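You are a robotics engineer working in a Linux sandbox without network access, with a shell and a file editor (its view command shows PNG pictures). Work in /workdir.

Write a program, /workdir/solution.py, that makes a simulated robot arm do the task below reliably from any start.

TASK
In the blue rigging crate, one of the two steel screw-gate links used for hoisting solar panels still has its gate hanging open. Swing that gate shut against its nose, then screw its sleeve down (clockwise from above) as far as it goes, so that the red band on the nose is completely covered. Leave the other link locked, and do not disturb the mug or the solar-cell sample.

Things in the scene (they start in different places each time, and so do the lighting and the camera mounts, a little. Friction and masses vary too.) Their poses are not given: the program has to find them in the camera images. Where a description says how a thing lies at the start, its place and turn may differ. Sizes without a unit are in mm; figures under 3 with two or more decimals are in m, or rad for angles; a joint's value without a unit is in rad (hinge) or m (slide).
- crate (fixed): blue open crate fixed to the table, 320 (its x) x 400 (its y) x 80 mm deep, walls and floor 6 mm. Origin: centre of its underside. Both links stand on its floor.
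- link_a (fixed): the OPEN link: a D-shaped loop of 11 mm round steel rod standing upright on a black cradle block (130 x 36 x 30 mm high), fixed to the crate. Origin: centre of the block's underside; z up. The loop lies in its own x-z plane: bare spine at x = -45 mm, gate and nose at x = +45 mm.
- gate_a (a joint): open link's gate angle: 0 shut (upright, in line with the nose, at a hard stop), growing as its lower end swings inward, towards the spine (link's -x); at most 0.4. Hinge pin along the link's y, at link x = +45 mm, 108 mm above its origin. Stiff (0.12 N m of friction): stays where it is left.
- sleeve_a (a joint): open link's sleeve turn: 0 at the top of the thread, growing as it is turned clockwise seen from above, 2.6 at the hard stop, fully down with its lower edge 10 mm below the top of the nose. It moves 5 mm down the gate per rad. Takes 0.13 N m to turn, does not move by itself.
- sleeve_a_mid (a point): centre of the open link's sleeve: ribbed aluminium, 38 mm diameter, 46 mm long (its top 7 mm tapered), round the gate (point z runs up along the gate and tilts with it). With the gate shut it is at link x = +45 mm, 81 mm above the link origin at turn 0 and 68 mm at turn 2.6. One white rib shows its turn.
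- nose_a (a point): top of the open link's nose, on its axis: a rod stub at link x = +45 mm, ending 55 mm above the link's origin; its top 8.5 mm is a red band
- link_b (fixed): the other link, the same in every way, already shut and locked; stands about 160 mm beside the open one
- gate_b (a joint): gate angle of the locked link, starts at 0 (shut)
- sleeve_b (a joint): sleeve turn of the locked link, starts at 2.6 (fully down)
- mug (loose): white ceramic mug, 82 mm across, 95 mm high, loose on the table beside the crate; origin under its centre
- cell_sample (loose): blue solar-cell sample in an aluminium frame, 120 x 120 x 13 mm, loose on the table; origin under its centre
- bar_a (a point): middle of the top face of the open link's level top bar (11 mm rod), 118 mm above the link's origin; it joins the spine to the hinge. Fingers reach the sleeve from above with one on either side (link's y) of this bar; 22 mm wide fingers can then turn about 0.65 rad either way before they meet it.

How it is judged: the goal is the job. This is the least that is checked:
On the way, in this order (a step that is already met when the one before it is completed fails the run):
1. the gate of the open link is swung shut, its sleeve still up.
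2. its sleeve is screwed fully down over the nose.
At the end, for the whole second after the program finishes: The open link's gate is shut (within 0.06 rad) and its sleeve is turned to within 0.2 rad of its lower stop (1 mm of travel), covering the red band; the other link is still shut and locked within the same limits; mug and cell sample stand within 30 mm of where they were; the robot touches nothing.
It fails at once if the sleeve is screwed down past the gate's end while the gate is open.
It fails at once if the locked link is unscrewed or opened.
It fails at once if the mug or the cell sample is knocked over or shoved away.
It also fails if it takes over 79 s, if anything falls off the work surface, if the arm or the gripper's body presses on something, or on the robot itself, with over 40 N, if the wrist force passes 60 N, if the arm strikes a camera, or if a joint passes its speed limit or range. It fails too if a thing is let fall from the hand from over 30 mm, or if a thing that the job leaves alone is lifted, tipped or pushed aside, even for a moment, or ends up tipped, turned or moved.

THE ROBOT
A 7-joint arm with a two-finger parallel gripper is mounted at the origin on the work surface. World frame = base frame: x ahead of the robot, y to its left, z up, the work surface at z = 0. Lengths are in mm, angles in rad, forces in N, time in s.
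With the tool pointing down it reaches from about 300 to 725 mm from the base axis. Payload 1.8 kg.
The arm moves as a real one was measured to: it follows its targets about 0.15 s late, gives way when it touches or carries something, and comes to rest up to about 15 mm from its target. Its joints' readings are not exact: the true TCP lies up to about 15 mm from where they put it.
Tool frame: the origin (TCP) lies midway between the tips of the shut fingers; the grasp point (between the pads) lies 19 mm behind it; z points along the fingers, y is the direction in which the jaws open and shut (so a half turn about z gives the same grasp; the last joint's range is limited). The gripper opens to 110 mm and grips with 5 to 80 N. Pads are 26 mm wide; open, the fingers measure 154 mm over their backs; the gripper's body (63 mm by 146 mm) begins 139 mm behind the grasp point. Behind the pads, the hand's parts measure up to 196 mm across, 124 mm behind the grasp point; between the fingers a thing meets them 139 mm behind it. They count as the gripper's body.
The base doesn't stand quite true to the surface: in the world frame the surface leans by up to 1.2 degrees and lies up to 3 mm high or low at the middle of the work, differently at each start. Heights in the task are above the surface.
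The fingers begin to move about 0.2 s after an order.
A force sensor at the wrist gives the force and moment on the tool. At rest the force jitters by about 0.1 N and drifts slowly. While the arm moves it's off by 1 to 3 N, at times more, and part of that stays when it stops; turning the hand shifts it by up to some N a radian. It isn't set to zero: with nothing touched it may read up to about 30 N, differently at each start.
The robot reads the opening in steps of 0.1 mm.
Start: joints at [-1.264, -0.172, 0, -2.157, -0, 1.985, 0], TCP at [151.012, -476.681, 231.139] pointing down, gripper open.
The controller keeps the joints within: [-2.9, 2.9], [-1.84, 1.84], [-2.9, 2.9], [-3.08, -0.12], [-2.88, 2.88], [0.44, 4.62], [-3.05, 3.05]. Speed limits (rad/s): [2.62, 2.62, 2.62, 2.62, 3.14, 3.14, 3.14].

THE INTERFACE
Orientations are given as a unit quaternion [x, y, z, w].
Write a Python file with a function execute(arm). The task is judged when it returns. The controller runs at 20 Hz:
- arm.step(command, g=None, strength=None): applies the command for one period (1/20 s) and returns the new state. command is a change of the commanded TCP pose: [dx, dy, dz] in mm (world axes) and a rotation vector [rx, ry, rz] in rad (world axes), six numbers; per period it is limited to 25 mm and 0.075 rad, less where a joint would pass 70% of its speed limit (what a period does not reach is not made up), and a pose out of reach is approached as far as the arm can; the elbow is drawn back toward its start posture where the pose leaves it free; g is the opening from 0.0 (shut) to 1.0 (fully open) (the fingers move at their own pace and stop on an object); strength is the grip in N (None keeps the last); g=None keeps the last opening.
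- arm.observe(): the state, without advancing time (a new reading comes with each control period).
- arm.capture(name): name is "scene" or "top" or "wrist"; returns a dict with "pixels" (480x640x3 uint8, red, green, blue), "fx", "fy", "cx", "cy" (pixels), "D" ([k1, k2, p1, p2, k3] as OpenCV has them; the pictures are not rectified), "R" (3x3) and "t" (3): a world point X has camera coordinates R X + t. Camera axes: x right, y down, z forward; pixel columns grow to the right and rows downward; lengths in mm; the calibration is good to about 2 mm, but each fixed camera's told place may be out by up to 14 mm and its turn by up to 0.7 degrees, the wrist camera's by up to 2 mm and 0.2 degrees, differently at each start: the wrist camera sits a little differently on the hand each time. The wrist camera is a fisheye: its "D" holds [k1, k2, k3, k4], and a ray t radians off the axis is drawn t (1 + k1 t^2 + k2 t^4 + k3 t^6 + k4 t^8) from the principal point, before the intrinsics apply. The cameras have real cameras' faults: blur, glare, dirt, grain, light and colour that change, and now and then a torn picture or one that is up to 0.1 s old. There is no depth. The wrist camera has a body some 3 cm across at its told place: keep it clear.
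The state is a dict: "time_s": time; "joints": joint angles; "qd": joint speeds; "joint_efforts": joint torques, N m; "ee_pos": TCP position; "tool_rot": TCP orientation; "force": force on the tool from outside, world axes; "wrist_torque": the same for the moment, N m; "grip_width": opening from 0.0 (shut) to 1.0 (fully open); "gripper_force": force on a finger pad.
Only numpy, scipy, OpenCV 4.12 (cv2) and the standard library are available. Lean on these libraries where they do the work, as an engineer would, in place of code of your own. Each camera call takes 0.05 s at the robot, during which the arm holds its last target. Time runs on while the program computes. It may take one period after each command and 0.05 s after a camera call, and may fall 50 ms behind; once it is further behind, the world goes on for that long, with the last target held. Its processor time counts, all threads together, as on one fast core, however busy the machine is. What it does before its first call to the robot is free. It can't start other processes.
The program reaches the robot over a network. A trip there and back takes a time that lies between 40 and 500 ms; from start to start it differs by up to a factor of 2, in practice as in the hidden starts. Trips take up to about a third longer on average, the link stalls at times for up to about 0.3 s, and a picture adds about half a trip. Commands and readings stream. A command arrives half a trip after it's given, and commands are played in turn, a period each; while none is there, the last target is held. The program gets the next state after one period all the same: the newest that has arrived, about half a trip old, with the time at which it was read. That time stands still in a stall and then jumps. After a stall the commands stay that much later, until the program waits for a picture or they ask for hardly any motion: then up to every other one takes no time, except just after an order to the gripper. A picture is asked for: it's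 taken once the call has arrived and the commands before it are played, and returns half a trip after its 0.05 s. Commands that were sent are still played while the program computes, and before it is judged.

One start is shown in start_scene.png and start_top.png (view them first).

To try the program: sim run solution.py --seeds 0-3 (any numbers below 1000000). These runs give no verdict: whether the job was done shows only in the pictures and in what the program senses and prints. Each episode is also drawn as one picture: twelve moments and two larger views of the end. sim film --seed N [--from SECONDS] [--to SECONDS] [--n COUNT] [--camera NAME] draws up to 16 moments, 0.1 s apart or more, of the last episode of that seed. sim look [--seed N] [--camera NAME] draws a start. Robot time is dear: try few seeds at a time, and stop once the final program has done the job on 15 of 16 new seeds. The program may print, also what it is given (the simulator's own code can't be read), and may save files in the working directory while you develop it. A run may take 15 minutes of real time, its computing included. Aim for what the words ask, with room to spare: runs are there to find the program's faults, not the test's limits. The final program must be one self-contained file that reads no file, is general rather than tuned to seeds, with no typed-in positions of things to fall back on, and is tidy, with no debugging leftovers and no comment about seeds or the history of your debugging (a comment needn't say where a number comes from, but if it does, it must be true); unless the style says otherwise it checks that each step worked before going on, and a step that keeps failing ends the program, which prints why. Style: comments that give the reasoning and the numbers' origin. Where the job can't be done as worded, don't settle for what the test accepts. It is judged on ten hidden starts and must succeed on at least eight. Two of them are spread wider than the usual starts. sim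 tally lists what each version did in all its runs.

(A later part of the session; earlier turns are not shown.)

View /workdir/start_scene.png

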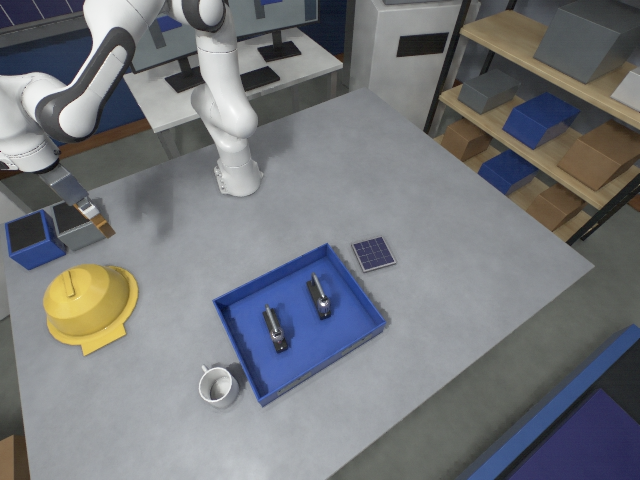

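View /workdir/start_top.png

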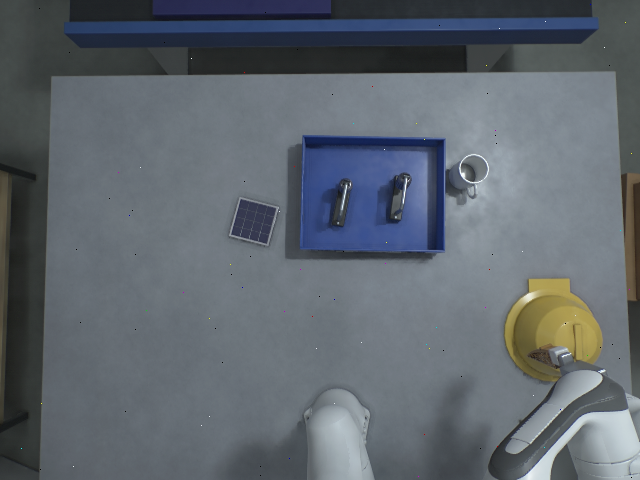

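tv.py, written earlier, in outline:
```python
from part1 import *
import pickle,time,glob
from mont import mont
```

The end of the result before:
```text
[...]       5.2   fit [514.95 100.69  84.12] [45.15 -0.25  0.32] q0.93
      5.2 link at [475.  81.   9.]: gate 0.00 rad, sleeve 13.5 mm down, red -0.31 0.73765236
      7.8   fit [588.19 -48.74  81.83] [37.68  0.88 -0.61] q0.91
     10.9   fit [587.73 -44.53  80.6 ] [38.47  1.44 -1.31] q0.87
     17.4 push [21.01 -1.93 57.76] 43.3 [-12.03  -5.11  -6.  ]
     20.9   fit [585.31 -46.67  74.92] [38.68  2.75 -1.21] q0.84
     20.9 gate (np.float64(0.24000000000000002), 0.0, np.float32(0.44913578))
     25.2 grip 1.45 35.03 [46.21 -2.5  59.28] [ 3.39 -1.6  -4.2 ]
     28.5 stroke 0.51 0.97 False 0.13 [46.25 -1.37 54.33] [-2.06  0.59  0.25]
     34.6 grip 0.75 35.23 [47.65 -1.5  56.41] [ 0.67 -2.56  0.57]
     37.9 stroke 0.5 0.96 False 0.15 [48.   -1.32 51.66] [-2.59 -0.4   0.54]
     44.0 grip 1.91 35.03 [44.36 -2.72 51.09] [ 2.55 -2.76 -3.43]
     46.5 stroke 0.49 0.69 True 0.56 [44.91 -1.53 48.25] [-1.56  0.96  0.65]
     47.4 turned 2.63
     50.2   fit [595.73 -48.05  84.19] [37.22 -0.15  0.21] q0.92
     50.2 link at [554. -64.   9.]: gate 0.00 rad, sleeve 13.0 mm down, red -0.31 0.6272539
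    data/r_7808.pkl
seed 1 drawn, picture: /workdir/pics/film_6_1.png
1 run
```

```bash
cd /workdir; cat > show.py <<'E'
import sys
from tv import *
d=pickle.load(open(sys.argv[1],'rb')); ims=[]
for i,pr,p,r,q in d['fits']:
    c=d['shots'][i][1]; v=View(c); l=Link(p,Rot.from_quat(r)); g,dr,sc=read_sleeve(v,l,SLEEVE_UP+GATE_SHUT)
    ims.append(overlay(c,v,l,g,dr,3,181,281))
mont(ims,3 if len(ims)<7 else 4,'a.png')
E
cat > lg.py <<'E'
import sys
from tv import *
np.set_printoptions(precision=1,suppress=True,linewidth=200,formatter={'float':lambda x:'%6.1f'%x})
d=pickle.load(open(sys.argv[1],'rb')); t0,t1,k=map(float,sys.argv[2:5]); _,_,p,r,_=d['fits'][3]; l=Link(p,Rot.from_quat(r))
L=[s for s in d['log'] if t0<=s['time_s']<=t1]; f0=L[0]['force']; m0=L[0]['wrist_torque']
for s in L[::int(k)]:
    R=Rot.from_quat(s['tool_rot']); e=lambda R:100*(l.rot.inv()*R*Rot.from_rotvec(np.pi*X)).as_rotvec()
    print('%.2f'%s['time_s'],l.to_local(s['cp']),l.to_local(s['ee_pos']),e(Rot.from_quat(s['cr'])),e(R),l.rot.inv().apply(s['force']-f0),'%5.2f %5.1f %4.1f'%(-(s['wrist_torque']-m0)@R.apply(Z),s['grip_width']*110,s['gripper_force']))
E
python3 show.py data/r_7808.pkl; python3 lg.py data/r_7808.pkl 8 35 4
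```

View /workdir/a.png

```text
8.22 [  -9.0   -7.7  163.2] [  -9.0  -13.9  162.2] [   2.6   -0.5   -1.6] [  -0.1   -1.4   -2.8] [   0.0    0.0    0.0]  0.00 110.0  0.0
8.43 [  -9.6   -7.2  151.5] [  -9.0  -13.7  162.3] [   2.4   -0.4   -1.5] [  -0.1   -1.3   -2.7] [   0.4    0.2   -0.2]  0.00 110.0  0.0
8.62 [ -10.7   -6.1  129.4] [  -9.3  -13.4  160.9] [   2.1   -0.3   -1.4] [   0.0   -1.1   -2.7] [   0.4    0.2   -0.0]  0.01 110.0  0.0
8.82 [ -12.0   -4.9  103.3] [ -15.6   -8.9  147.1] [   1.8   -0.1   -1.3] [   1.2    1.2   -2.5] [   0.1   -0.9    0.1]  0.00 110.0  0.0
9.04 [ -13.3   -3.8   79.6] [ -18.9   -5.4  119.0] [   1.5    0.0   -1.1] [   1.8    2.4   -2.3] [   0.3   -0.5   -0.8]  0.00 110.0  0.0
9.24 [ -14.0   -3.1   64.6] [ -19.9   -3.4   92.1] [   1.2    0.1   -1.0] [   1.8    2.6   -2.0] [   0.7    0.1   -0.0]  0.00 110.0  0.0
9.42 [ -14.1   -3.0   62.5] [ -20.4   -2.1   73.7] [   1.2    0.1   -1.0] [   1.7    2.5   -1.9] [   0.0    0.6   -1.0] -0.00 110.0  0.0
9.63 [ -14.1   -3.0   62.5] [ -19.9   -1.7   62.7] [   1.2    0.1   -1.0] [   1.6    2.3   -1.7] [   0.2    0.2   -0.9]  0.01 110.0  0.0
9.83 [ -12.6   -3.4   62.1] [ -19.0   -2.1   62.7] [   1.0   -0.5   -0.8] [   1.5    2.0   -1.7] [   0.2    0.1   -0.0] -0.01 110.0  0.0
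10.03 [ -10.8   -3.9   61.5] [ -18.5   -2.2   62.8] [   0.8   -1.3   -0.5] [   1.4    1.9   -1.7] [   0.2   -0.0   -0.2]  0.00 110.0  0.0
10.23 [  -9.3   -4.2   60.8] [ -16.3   -3.0   63.1] [   0.6   -2.1   -0.2] [   1.1    1.3   -1.7] [   0.2   -0.2    0.4] -0.01 110.0  0.0
10.43 [  -8.5   -4.3   60.2] [ -14.8   -3.6   62.2] [   0.5   -2.6    0.1] [   0.8    0.6   -1.6] [   0.2   -0.0    0.3] -0.00 110.0  0.0
10.63 [  -8.0   -4.2   59.8] [ -13.8   -4.3   61.3] [   0.5   -2.9    0.3] [   0.5    0.1   -1.3] [   0.3    0.0   -0.5]  0.01 110.0  0.0
10.83 [  -7.9   -3.9   59.8] [ -13.2   -4.7   60.6] [   0.6   -3.0    0.4] [   0.3   -0.3   -1.0] [   0.1    0.1   -0.3]  0.00 110.0  0.0
11.38 [  -7.3   -2.1   59.4] [ -12.8   -4.9   60.1] [   0.3   -2.8    0.8] [   0.2   -0.6   -0.5] [   0.4   -0.1   -0.1] -0.00 110.0  0.0
11.58 [  -6.8   -0.3   58.9] [ -12.6   -4.4   60.1] [  -0.1   -2.5    1.2] [   0.3   -0.5   -0.4] [   0.3   -0.2   -0.2] -0.00 110.0  0.0
11.76 [  -6.8   -0.3   58.9] [ -11.4   -1.1   59.7] [  -0.1   -2.5    1.2] [   0.4   -0.5    0.2] [   0.5   -0.2   -0.1]  0.01 110.0  0.0
11.98 [  -7.0   -0.4   59.0] [ -10.6    0.8   59.4] [  -0.1   -2.4    1.1] [   0.4   -0.5    0.5] [   0.3   -0.3   -0.4] -0.00 110.0  0.0
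12.18 [  -7.2   -0.5   59.1] [ -10.6    0.7   59.4] [  -0.2   -2.3    1.1] [   0.4   -0.5    0.5] [   0.1   -0.1   -0.3] -0.01 110.0  0.0
12.38 [  -7.2   -0.5   59.1] [ -10.7    0.7   59.4] [  -0.2   -2.3    1.1] [   0.4   -0.5    0.5] [   0.1   -0.3   -0.4]  0.00 110.0  0.0
12.58 [  -7.2   -0.5   59.1] [ -10.6    0.8   59.4] [  -0.2   -2.3    1.1] [   0.4   -0.5    0.5] [   0.2   -0.0   -0.5]  0.00  71.4  0.0
12.78 [  -7.2   -0.5   59.1] [ -10.7    0.8   59.4] [  -0.2   -2.3    1.1] [   0.4   -0.5    0.5] [   0.2   -0.1   -0.2] -0.01  25.5  0.0
12.97 [  -7.2   -0.5   59.1] [ -10.6    0.8   59.4] [  -0.2   -2.3    1.1] [   0.4   -0.5    0.5] [   0.1   -0.1   -0.2]  0.00  24.1  0.0
13.15 [  -5.8   -0.7   59.3] [ -10.6    0.7   59.4] [  -0.3   -2.2    0.9] [   0.4   -0.5    0.5] [  -0.1   -0.2   -0.3] -0.00  24.0  0.0
13.38 [  -3.0   -1.0   59.5] [ -10.6    0.8   59.4] [  -0.4   -2.0    0.8] [   0.4   -0.5    0.5] [   0.2    0.1   -0.1] -0.00  24.0  0.0
13.56 [  -0.2   -1.2   59.7] [ -10.2    1.0   59.5] [  -0.5   -1.8    0.6] [   0.4   -0.6    0.6] [   0.0   -0.2    0.0]  0.00  24.0  0.0
13.78 [   2.6   -1.7   59.8] [  -8.2    1.9   60.3] [  -0.7   -1.6    0.4] [   0.3   -0.9    0.9] [  -0.0   -0.1   -0.3]  0.00  24.0  0.0
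13.96 [   5.4   -2.3   59.4] [  -5.7    1.7   61.8] [  -0.7   -1.3    0.1] [   0.1   -1.2    1.1] [  -0.0    0.5   -0.2]  0.00  24.0  0.0
14.18 [   8.2   -2.8   58.8] [  -2.0    1.0   61.8] [  -0.8   -0.9   -0.3] [   0.0   -1.4    1.2] [   0.4    0.0    0.4]  0.01  24.0  0.0
14.36 [  11.0   -3.0   58.4] [   1.6    0.3   61.0] [  -0.8   -0.4   -0.6] [   0.0   -1.5    1.0] [  -0.3    0.1    0.1]  0.00  24.0  0.0
14.57 [  13.8   -3.0   58.2] [   6.1   -0.5   60.0] [  -0.8    0.1   -0.9] [  -0.0   -1.7    0.5] [  -0.8    0.4    0.0] -0.01  24.0  0.5
14.77 [  16.6   -2.7   58.3] [   8.1   -1.8   58.9] [  -0.8    0.6   -1.0] [  -0.2   -1.6   -0.0] [  -1.9   -0.5    0.0] -0.02  24.0  1.1
14.99 [  19.4   -2.0   58.8] [  10.4   -2.1   57.9] [  -0.7    1.1   -0.9] [  -0.2   -1.2   -0.3] [  -2.7   -0.4   -0.2] -0.02  24.1  1.5
15.19 [  22.2   -1.3   59.5] [  12.2   -2.1   57.4] [  -0.6    1.4   -0.8] [  -0.2   -0.5   -0.4] [  -3.4   -1.2   -1.6]  0.00  24.1  1.8
15.37 [  25.0   -0.7   60.4] [  13.7   -2.1   57.0] [  -0.6    1.5   -0.7] [  -0.1    0.2   -0.3] [  -3.4   -1.9   -1.8] -0.02  24.1  2.0
15.53 [  27.8    0.0   61.4] [  15.1   -2.1   56.9] [  -0.5    1.3   -0.6] [  -0.1    0.6   -0.3] [  -3.8   -1.6   -2.7] -0.03  24.1  2.3
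15.78 [  30.6    0.7   62.4] [  17.3   -2.2   56.9] [  -0.5    1.1   -0.5] [  -0.1    1.0   -0.2] [  -4.4   -2.1   -3.6] -0.03  24.1  2.7
15.98 [  33.4    1.4   63.4] [  18.6   -2.2   57.1] [  -0.5    0.8   -0.4] [  -0.1    1.1   -0.1] [  -4.9   -2.6   -3.9] -0.03  24.1  3.1
16.17 [  36.2    2.1   64.3] [  19.6   -2.2   57.3] [  -0.4    0.4   -0.4] [  -0.1    1.2   -0.1] [  -5.5   -2.8   -4.2] -0.05  24.1  3.5
16.38 [  39.0    2.8   65.1] [  20.3   -2.2   57.4] [  -0.4    0.0   -0.3] [  -0.1    1.3   -0.1] [  -6.6   -3.5   -4.6] -0.05  24.1  4.1
16.57 [  41.8    3.5   66.0] [  20.5   -2.1   57.5] [  -0.4   -0.4   -0.3] [  -0.1    1.5   -0.1] [  -7.9   -3.8   -5.2] -0.05  24.1  4.6
16.77 [  44.6    4.2   66.8] [  20.6   -2.1   57.6] [  -0.3   -0.9   -0.3] [  -0.0    1.6   -0.1] [  -8.9   -4.5   -5.6] -0.04  24.1  5.2
16.98 [  47.4    4.8   67.5] [  20.8   -2.0   57.6] [  -0.3   -1.5   -0.2] [  -0.0    1.7   -0.1] [ -10.1   -4.8   -5.9] -0.07  24.1  5.7
17.18 [  48.1    5.0   67.7] [  20.9   -2.0   57.7] [  -0.3   -1.6   -0.2] [  -0.0    1.8   -0.1] [ -11.4   -5.0   -6.1] -0.06  24.1  6.3
17.38 [  48.1    5.0   67.7] [  21.0   -2.0   57.8] [  -0.3   -1.6   -0.2] [  -0.0    1.8   -0.1] [ -11.8   -5.1   -6.4] -0.08  24.1  6.6
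17.57 [  42.6    5.0   67.7] [  21.0   -2.0   57.8] [  -0.3   -1.6   -0.2] [  -0.0    1.8   -0.1] [ -11.9   -5.5   -6.1] -0.06  24.1  6.6
17.78 [  26.1    5.0   67.7] [  20.9   -1.9   57.7] [  -0.3   -1.6   -0.2] [  -0.0    1.9   -0.1] [ -11.4   -5.5   -6.3] -0.09  24.1  6.6
17.98 [  13.5    5.0   67.7] [  20.2   -2.0   57.4] [  -0.3   -1.6   -0.2] [   0.0    2.0   -0.2] [  -6.8   -4.4   -3.5] -0.05  24.1  4.7
18.18 [  12.8    5.0   67.7] [  17.5   -1.1   60.0] [  -0.3   -1.6   -0.2] [  -0.1    1.6   -0.3] [   0.3   -1.3   -0.5] -0.02  24.1  0.6
18.38 [  12.8    5.0   67.7] [  11.1    2.1   65.1] [  -0.3   -1.6   -0.2] [  -0.3    1.3   -0.3] [  -0.0    0.3    0.3]  0.00  24.0  0.0
18.58 [  12.8    5.0   67.7] [   9.9    2.8   65.5] [  -0.3   -1.6   -0.2] [  -0.4    1.0   -0.3] [   0.1    0.2   -0.2] -0.00  79.4  0.0
18.78 [  12.8    5.0   67.7] [   9.9    2.8   65.2] [  -0.3   -1.6   -0.2] [  -0.4    1.0   -0.3] [   0.0    0.1   -0.2] -0.00 109.5  0.0
18.98 [  12.8    5.0   67.7] [  10.0    2.8   65.2] [  -0.3   -1.6   -0.2] [  -0.5    0.9   -0.3] [   0.1   -0.1   -0.4]  0.00 110.0  0.0
19.18 [  25.4    5.0   67.7] [  10.0    2.8   65.2] [  -0.3   -1.6   -0.2] [  -0.5    0.9   -0.3] [   0.2   -0.0   -0.2] -0.00 110.0  0.0
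19.39 [  29.8    5.0   67.7] [  11.2    2.6   65.6] [  -0.3   -1.6   -0.2] [  -0.6    0.6   -0.2] [  -0.1   -0.9   -0.9]  0.00 110.0  0.0
19.58 [  29.8    5.0   67.7] [  20.1    3.8   70.3] [  -0.3   -1.6   -0.2] [  -1.1   -0.5    0.6] [   0.5   -0.1    0.1]  0.01 110.0  0.0
19.77 [  30.4    4.0   65.2] [  22.5    4.0   69.6] [  -0.1   -1.4   -0.4] [  -1.1   -0.6    0.9] [   0.4   -0.3   -0.5] -0.00 110.0  0.0
19.97 [  31.3    2.7   62.3] [  22.3    4.1   68.5] [   0.3   -1.3   -0.7] [  -1.0   -0.4    0.9] [   0.3    0.3   -0.1]  0.00 110.0  0.0
20.18 [  32.1    1.4   59.8] [  23.0    4.0   66.1] [   0.6   -1.2   -1.0] [  -0.8   -0.1    0.8] [   0.0    0.0   -0.1]  0.00 110.0  0.0
20.36 [  32.6    0.2   58.2] [  23.9    3.6   63.1] [   0.8   -1.2   -1.2] [  -0.5    0.1    0.6] [  -0.0    0.4   -0.3]  0.00 110.0  0.0
20.58 [  32.8   -0.8   57.6] [  24.9    2.0   60.5] [   0.9   -1.2   -1.4] [  -0.3    0.3    0.2] [  -0.3   -0.2   -0.3] -0.00 110.0  0.0
20.78 [  32.8   -1.2   57.6] [  25.4    0.7   59.5] [   1.0   -1.3   -1.4] [  -0.1    0.3   -0.2] [   0.0   -0.3   -0.0]  0.00 110.0  0.0
21.32 [  33.0   -1.4   57.6] [  25.5   -0.4   59.2] [   1.0   -1.4   -0.3] [   0.1    0.2   -0.6] [   0.2   -0.1   -0.2]  0.00 110.0  0.0
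21.54 [  39.0   -1.7   55.6] [  25.5   -0.4   59.2] [   1.0   -1.0   17.6] [   0.1    0.2   -0.6] [   0.2   -0.1   -0.3]  0.00 110.0  0.0
21.76 [  46.9   -2.2   52.9] [  27.6   -1.3   59.2] [   1.0   -0.5   41.1] [  -0.0    0.0    5.3] [  -0.4   -0.1    0.3] -0.01  76.0  0.0
21.95 [  49.5   -2.3   52.0] [  36.6   -0.4   57.1] [   1.0   -0.4   48.9] [   0.1   -0.4   23.5] [   0.5    0.4   -0.4]  0.00  64.2  0.0
22.15 [  49.5   -2.3   52.0] [  46.2    0.1   53.2] [   1.0   -0.4   48.9] [   0.4   -0.8   41.3] [   0.7    0.6   -0.8]  0.03  64.0  0.0
22.35 [  48.5   -2.3   52.4] [  48.3   -1.4   52.1] [   1.0   -0.0   49.7] [   0.5   -0.9   46.2] [  -0.4    0.1    0.2]  0.01  64.0  0.0
22.55 [  46.4   -2.2   53.0] [  48.6   -1.5   52.4] [   1.0    0.7   50.9] [   0.4   -1.0   47.2] [  -0.1    0.3   -0.2]  0.02  64.0  0.0
22.75 [  44.2   -2.0   53.6] [  48.6   -1.5   52.4] [   1.0    1.4   51.7] [   0.4   -1.0   48.3] [  -0.0    0.3   -0.1]  0.02  64.0  0.0
22.94 [  42.1   -1.8   54.3] [  48.4   -1.5   52.3] [   1.0    2.1   52.2] [   0.4   -1.0   49.1] [   0.3    0.6    0.1]  0.02  64.0  0.0
23.15 [  40.1   -1.8   54.9] [  47.0   -1.0   52.2] [   1.0    2.8   52.5] [   0.7   -0.5   49.8] [  -0.3    0.4   -0.1]  0.01  64.0  0.0
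23.36 [  38.7   -1.8   55.5] [  45.2   -1.1   52.4] [   0.9    3.3   52.6] [   0.8    0.1   50.2] [  -0.1    0.5   -0.0]  0.00  64.0  0.0
23.55 [  37.7   -1.7   56.1] [  44.0   -1.1   52.5] [   0.8    3.6   52.6] [   0.9    0.6   50.5] [   0.1    0.4    0.1]  0.02  64.0  0.0
23.75 [  37.1   -1.7   56.7] [  43.4   -0.6   52.7] [   0.6    3.8   52.4] [   0.9    1.0   50.8] [   0.1    0.4   -0.2]  0.02  64.0  0.0
23.95 [  36.7   -1.9   57.1] [  43.1   -0.3   52.8] [   0.5    3.8   52.2] [   0.9    1.2   51.1] [   0.3    0.7   -0.2]  0.03  64.0  0.0
24.15 [  36.3   -2.1   57.6] [  43.0   -0.2   52.9] [   0.3    3.9   51.9] [   0.8    1.3   51.2] [   0.2    0.3   -0.3]  0.01  64.0  0.0
24.34 [  35.9   -2.4   58.0] [  43.0   -0.1   52.9] [   0.2    3.9   51.6] [   0.8    1.3   51.2] [   0.1    0.3   -0.2]  0.01  64.0  0.0
24.54 [  35.6   -2.7   58.5] [  43.0   -0.3   52.9] [   0.1    3.8   51.3] [   0.8    1.3   51.2] [   0.2    0.2   -0.5]  0.02  64.0  0.0
24.75 [  35.5   -2.7   58.6] [  42.8   -0.8   52.9] [   0.0    3.8   51.2] [   0.7    1.3   51.1] [   0.3    0.5   -0.5]  0.01  64.0  0.0
24.94 [  35.5   -2.7   58.6] [  42.6   -1.2   53.0] [   0.0    3.8   51.2] [   0.7    1.4   51.1] [   0.1    0.3   -0.3]  0.02  64.0  0.0
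25.14 [  35.5   -2.7   58.6] [  43.0   -3.5   53.5] [   0.0    3.8   51.2] [   0.1    1.4   51.3] [   4.1   -0.7   -4.4] -0.13  35.0 30.0
25.34 [  36.1   -2.9   58.2] [  43.1   -3.5   53.6] [   0.0    3.8   51.2] [   0.0    1.5   51.4] [   3.0   -1.0   -4.9] -0.11  35.0 30.0
25.56 [  37.4   -3.1   57.5] [  43.0   -3.5   53.5] [   0.0    3.8   51.2] [   0.0    1.5   51.4] [   3.0   -1.3   -4.8] -0.10  35.0 30.0
25.76 [  38.6   -3.3   56.8] [  43.0   -3.5   53.5] [   0.0    3.8   51.2] [   0.0    1.5   51.4] [   2.8   -1.4   -4.6] -0.11  35.0 30.0
25.94 [  39.9   -3.6   56.0] [  43.0   -3.5   53.5] [  -0.0    3.8   48.7] [  -0.0    1.5   51.4] [   2.8   -1.4   -4.4] -0.11  35.0 30.0
26.13 [  41.1   -3.8   54.8] [  43.1   -3.5   53.5] [  -0.2    3.8   38.7] [  -0.1    1.5   51.5] [   2.7   -1.5   -4.6] -0.12  35.0 30.0
26.35 [  42.3   -4.1   53.6] [  43.1   -3.5   53.3] [  -0.4    3.8   28.7] [  -0.2    1.7   47.3] [   1.8   -1.5   -3.4]  0.15  35.0 30.0
26.55 [  43.4   -4.3   52.6] [  43.0   -3.4   52.8] [  -0.6    3.8   18.7] [  -0.5    1.9   38.7] [   0.3   -0.4   -2.2]  0.14  35.0 30.0
26.75 [  44.2   -4.4   51.8] [  43.0   -3.4   52.4] [  -0.8    3.7    8.7] [  -0.8    2.1   29.0] [  -0.3    0.7   -1.1]  0.13  35.0 30.0
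26.92 [  44.9   -4.3   51.3] [  42.9   -3.4   51.9] [  -1.0    3.7   -1.3] [  -1.1    2.3   20.8] [  -0.4    1.4   -0.1]  0.14  35.0 30.0
27.14 [  45.6   -4.1   50.8] [  42.9   -3.3   51.5] [  -1.1    3.6  -11.3] [  -1.3    2.4   12.2] [  -0.2    1.5   -0.6]  0.14  35.0 30.0
27.35 [  46.3   -3.9   50.3] [  42.9   -3.2   51.1] [  -1.3    3.6  -21.3] [  -1.5    2.5    3.6] [  -0.8    1.4    0.0]  0.14  35.0 30.0
27.55 [  47.0   -3.7   49.8] [  42.9   -3.0   50.6] [  -1.5    3.5  -31.3] [  -1.6    2.6   -6.1] [  -0.7    0.9   -0.1]  0.15  35.0 30.0
27.75 [  47.7   -3.5   49.3] [  42.9   -2.8   50.1] [  -1.7    3.4  -41.3] [  -1.7    2.7  -16.0] [  -1.4    1.7   -0.2]  0.14  35.0 30.0
27.95 [  48.2   -3.4   48.9] [  42.9   -2.7   49.6] [  -1.8    3.4  -48.8] [  -1.9    2.7  -26.0] [  -1.8    0.9   -0.3]  0.15  35.0 30.0
28.13 [  48.7   -3.2   49.0] [  43.0   -2.5   49.1] [  -1.8    3.4  -48.8] [  -2.0    2.7  -35.2] [  -0.9    1.4    0.3]  0.16  35.0 30.0
28.35 [  49.2   -3.1   49.0] [  43.0   -2.3   48.7] [  -1.8    3.4  -48.8] [  -2.2    2.8  -44.2] [  -1.8    0.6   -0.2]  0.15  35.0 30.0
28.53 [  49.2   -3.1   49.0] [  43.0   -2.4   48.6] [  -1.8    3.4  -48.8] [  -2.2    2.8  -46.1] [  -2.1    1.1   -0.0]  0.15  35.0 30.0
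28.74 [  49.2   -3.1   49.0] [  43.0   -2.4   48.6] [  -1.8    3.4  -48.8] [  -2.2    2.9  -46.6] [  -2.2    1.5   -0.1]  0.17  35.0 30.0
28.93 [  49.2   -3.1   49.0] [  43.0   -2.4   48.5] [  -1.8    3.4  -48.8] [  -2.2    2.9  -46.7] [  -2.0    1.2   -0.1]  0.15  35.0 30.0
29.14 [  49.2   -3.1   49.0] [  46.2   -3.9   50.2] [  -1.8    3.4  -48.8] [  -2.3    2.4  -47.2] [   0.6   -0.3   -0.2]  0.03  62.4  0.0
29.34 [  49.2   -3.1   49.0] [  47.1   -4.3   50.2] [  -1.8    3.4  -48.8] [  -2.4    2.3  -47.3] [   0.1   -0.2   -0.5]  0.03  64.0  0.0
29.56 [  49.2   -3.1   49.0] [  46.9   -4.2   49.8] [  -1.7    3.4  -44.1] [  -2.4    2.4  -47.4] [   0.6   -0.4   -0.3]  0.02  64.0  0.0
29.74 [  49.2   -3.1   49.1] [  47.0   -4.3   49.9] [  -1.4    3.5  -26.6] [  -2.4    2.4  -47.4] [   0.2   -0.2   -0.3]  0.02  64.0  0.0
29.95 [  49.2   -3.1   49.1] [  47.8   -2.7   49.8] [  -1.0    3.7   -2.0] [  -2.3    2.4  -45.8] [   0.8   -0.4   -0.6]  0.00  64.0  0.0
30.15 [  49.2   -3.1   49.1] [  48.9   -0.4   49.7] [  -0.5    3.8   23.3] [  -1.6    2.4  -32.8] [  -0.1   -0.1    0.2]  0.00  64.0  0.0
30.33 [  49.2   -3.1   49.1] [  48.9   -0.6   49.6] [  -0.1    3.8   43.2] [  -1.1    2.4  -12.8] [   0.7   -0.7    0.1]  0.00  64.0  0.0
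30.53 [  49.2   -3.1   49.2] [  49.1   -0.4   49.6] [   0.0    3.8   51.2] [  -0.7    2.4   11.9] [  -0.0   -0.6   -0.6]  0.00  64.0  0.0
30.73 [  49.2   -3.1   49.2] [  49.3   -0.3   49.7] [   0.0    3.8   51.2] [  -0.4    2.4   33.5] [  -0.3    0.8   -0.3]  0.00  64.0  0.0
30.95 [  48.5   -3.2   49.1] [  49.4   -0.3   49.8] [   0.1    3.8   51.7] [  -0.1    2.4   46.2] [   0.1   -0.2   -0.7]  0.02  64.0  0.0
31.15 [  46.1   -3.4   49.0] [  49.4   -0.3   49.8] [   0.2    3.4   52.6] [  -0.1    2.4   48.7] [  -0.0    0.5   -0.4]  0.01  64.0  0.0
31.32 [  43.7   -3.6   48.9] [  49.4   -0.3   49.8] [   0.4    3.1   53.0] [  -0.1    2.4   49.4] [  -0.2    0.5   -0.2]  0.01  64.0  0.0
31.53 [  41.3   -3.7   48.7] [  48.9   -1.2   49.8] [   0.6    2.7   53.1] [  -0.1    2.4   50.5] [   0.2    0.5   -0.4]  0.02  64.0  0.0
31.74 [  39.1   -3.4   48.6] [  47.2   -3.0   49.2] [   0.7    2.3   52.9] [   0.0    2.5   51.2] [  -0.3    0.1    0.1]  0.03  64.0  0.0
31.95 [  37.8   -2.6   48.9] [  44.3   -3.9   47.4] [   0.8    1.9   52.5] [   0.3    2.8   51.6] [  -0.1    0.7   -0.3]  0.01  64.0  0.0
32.15 [  37.2   -1.6   49.7] [  41.9   -4.7   46.0] [   0.9    1.4   52.1] [   0.4    3.1   51.7] [  -0.1    0.3   -0.4]  0.02  64.0  0.0
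32.35 [  37.4   -0.4   50.9] [  40.1   -4.9   45.0] [   0.8    0.7   51.6] [   0.6    3.4   51.6] [  -0.1    0.5   -0.1]  0.01  64.0  0.0
32.54 [  38.1    0.9   52.3] [  38.7   -4.8   45.4] [   0.8    0.1   51.2] [   0.6    3.4   51.5] [   0.2    0.6   -0.2]  0.02  64.0  0.0
32.74 [  39.3    1.9   53.4] [  37.6   -3.5   47.1] [   0.7   -0.6   50.8] [   0.8    3.1   51.2] [  -0.1    0.0    0.0]  0.02  64.0  0.0
32.93 [  40.7    2.5   53.9] [  37.0   -1.9   48.7] [   0.6   -1.2   50.5] [   1.0    2.8   50.8] [  -0.1    0.4    0.2]  0.01  64.0  0.0
33.15 [  42.2    2.7   53.9] [  37.5   -0.8   50.0] [   0.4   -1.6   50.4] [   1.1    2.2   50.4] [  -0.3    0.5   -0.0]  0.02  64.0  0.0
33.35 [  43.5    2.6   53.7] [  38.7   -0.4   50.5] [   0.2   -1.8   50.4] [   1.0    1.6   50.1] [  -0.3    0.4   -0.3]  0.02  64.0  0.0
33.56 [  44.3    2.4   53.3] [  40.1   -0.4   50.4] [  -0.0   -1.8   50.4] [   0.8    1.0   50.0] [  -0.3    0.8   -0.3]  0.02  64.0  0.0
33.75 [  44.7    2.2   53.0] [  41.0   -0.7   50.4] [  -0.1   -1.7   50.5] [   0.7    0.8   49.9] [  -0.2    0.5   -0.5]  0.02  64.0  0.0
33.95 [  44.9    2.2   52.8] [  41.7   -0.6   50.4] [  -0.2   -1.6   50.6] [   0.5    0.6   50.0] [  -0.2    0.1   -0.2]  0.02  64.0  0.0
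34.14 [  44.9    2.2   52.8] [  42.1   -0.0   50.4] [  -0.2   -1.6   50.6] [   0.5    0.6   50.1] [  -0.0    0.1   -0.2]  0.01  64.0  0.0
34.36 [  44.9    2.2   52.8] [  42.4    0.3   50.4] [  -0.2   -1.6   50.6] [   0.5    0.6   50.2] [  -0.3    0.3   -0.1]  0.02  64.0  0.0
34.55 [  44.9    2.2   52.8] [  44.4   -2.4   50.5] [  -0.2   -1.6   50.6] [  -0.0   -0.3   49.7] [   0.7   -2.6    1.5]  0.06  35.2 30.0
34.73 [  45.3    2.0   52.8] [  44.4   -2.5   50.6] [  -0.2   -1.6   50.6] [  -0.0   -0.3   49.7] [   0.6   -2.0   -0.3]  0.05  35.2 30.0
34.95 [  46.2    1.6   52.8] [  44.4   -2.5   50.6] [  -0.2   -1.6   50.6] [  -0.0   -0.3   49.7] [   0.5   -2.1   -0.3]  0.04  35.2 30.0
```

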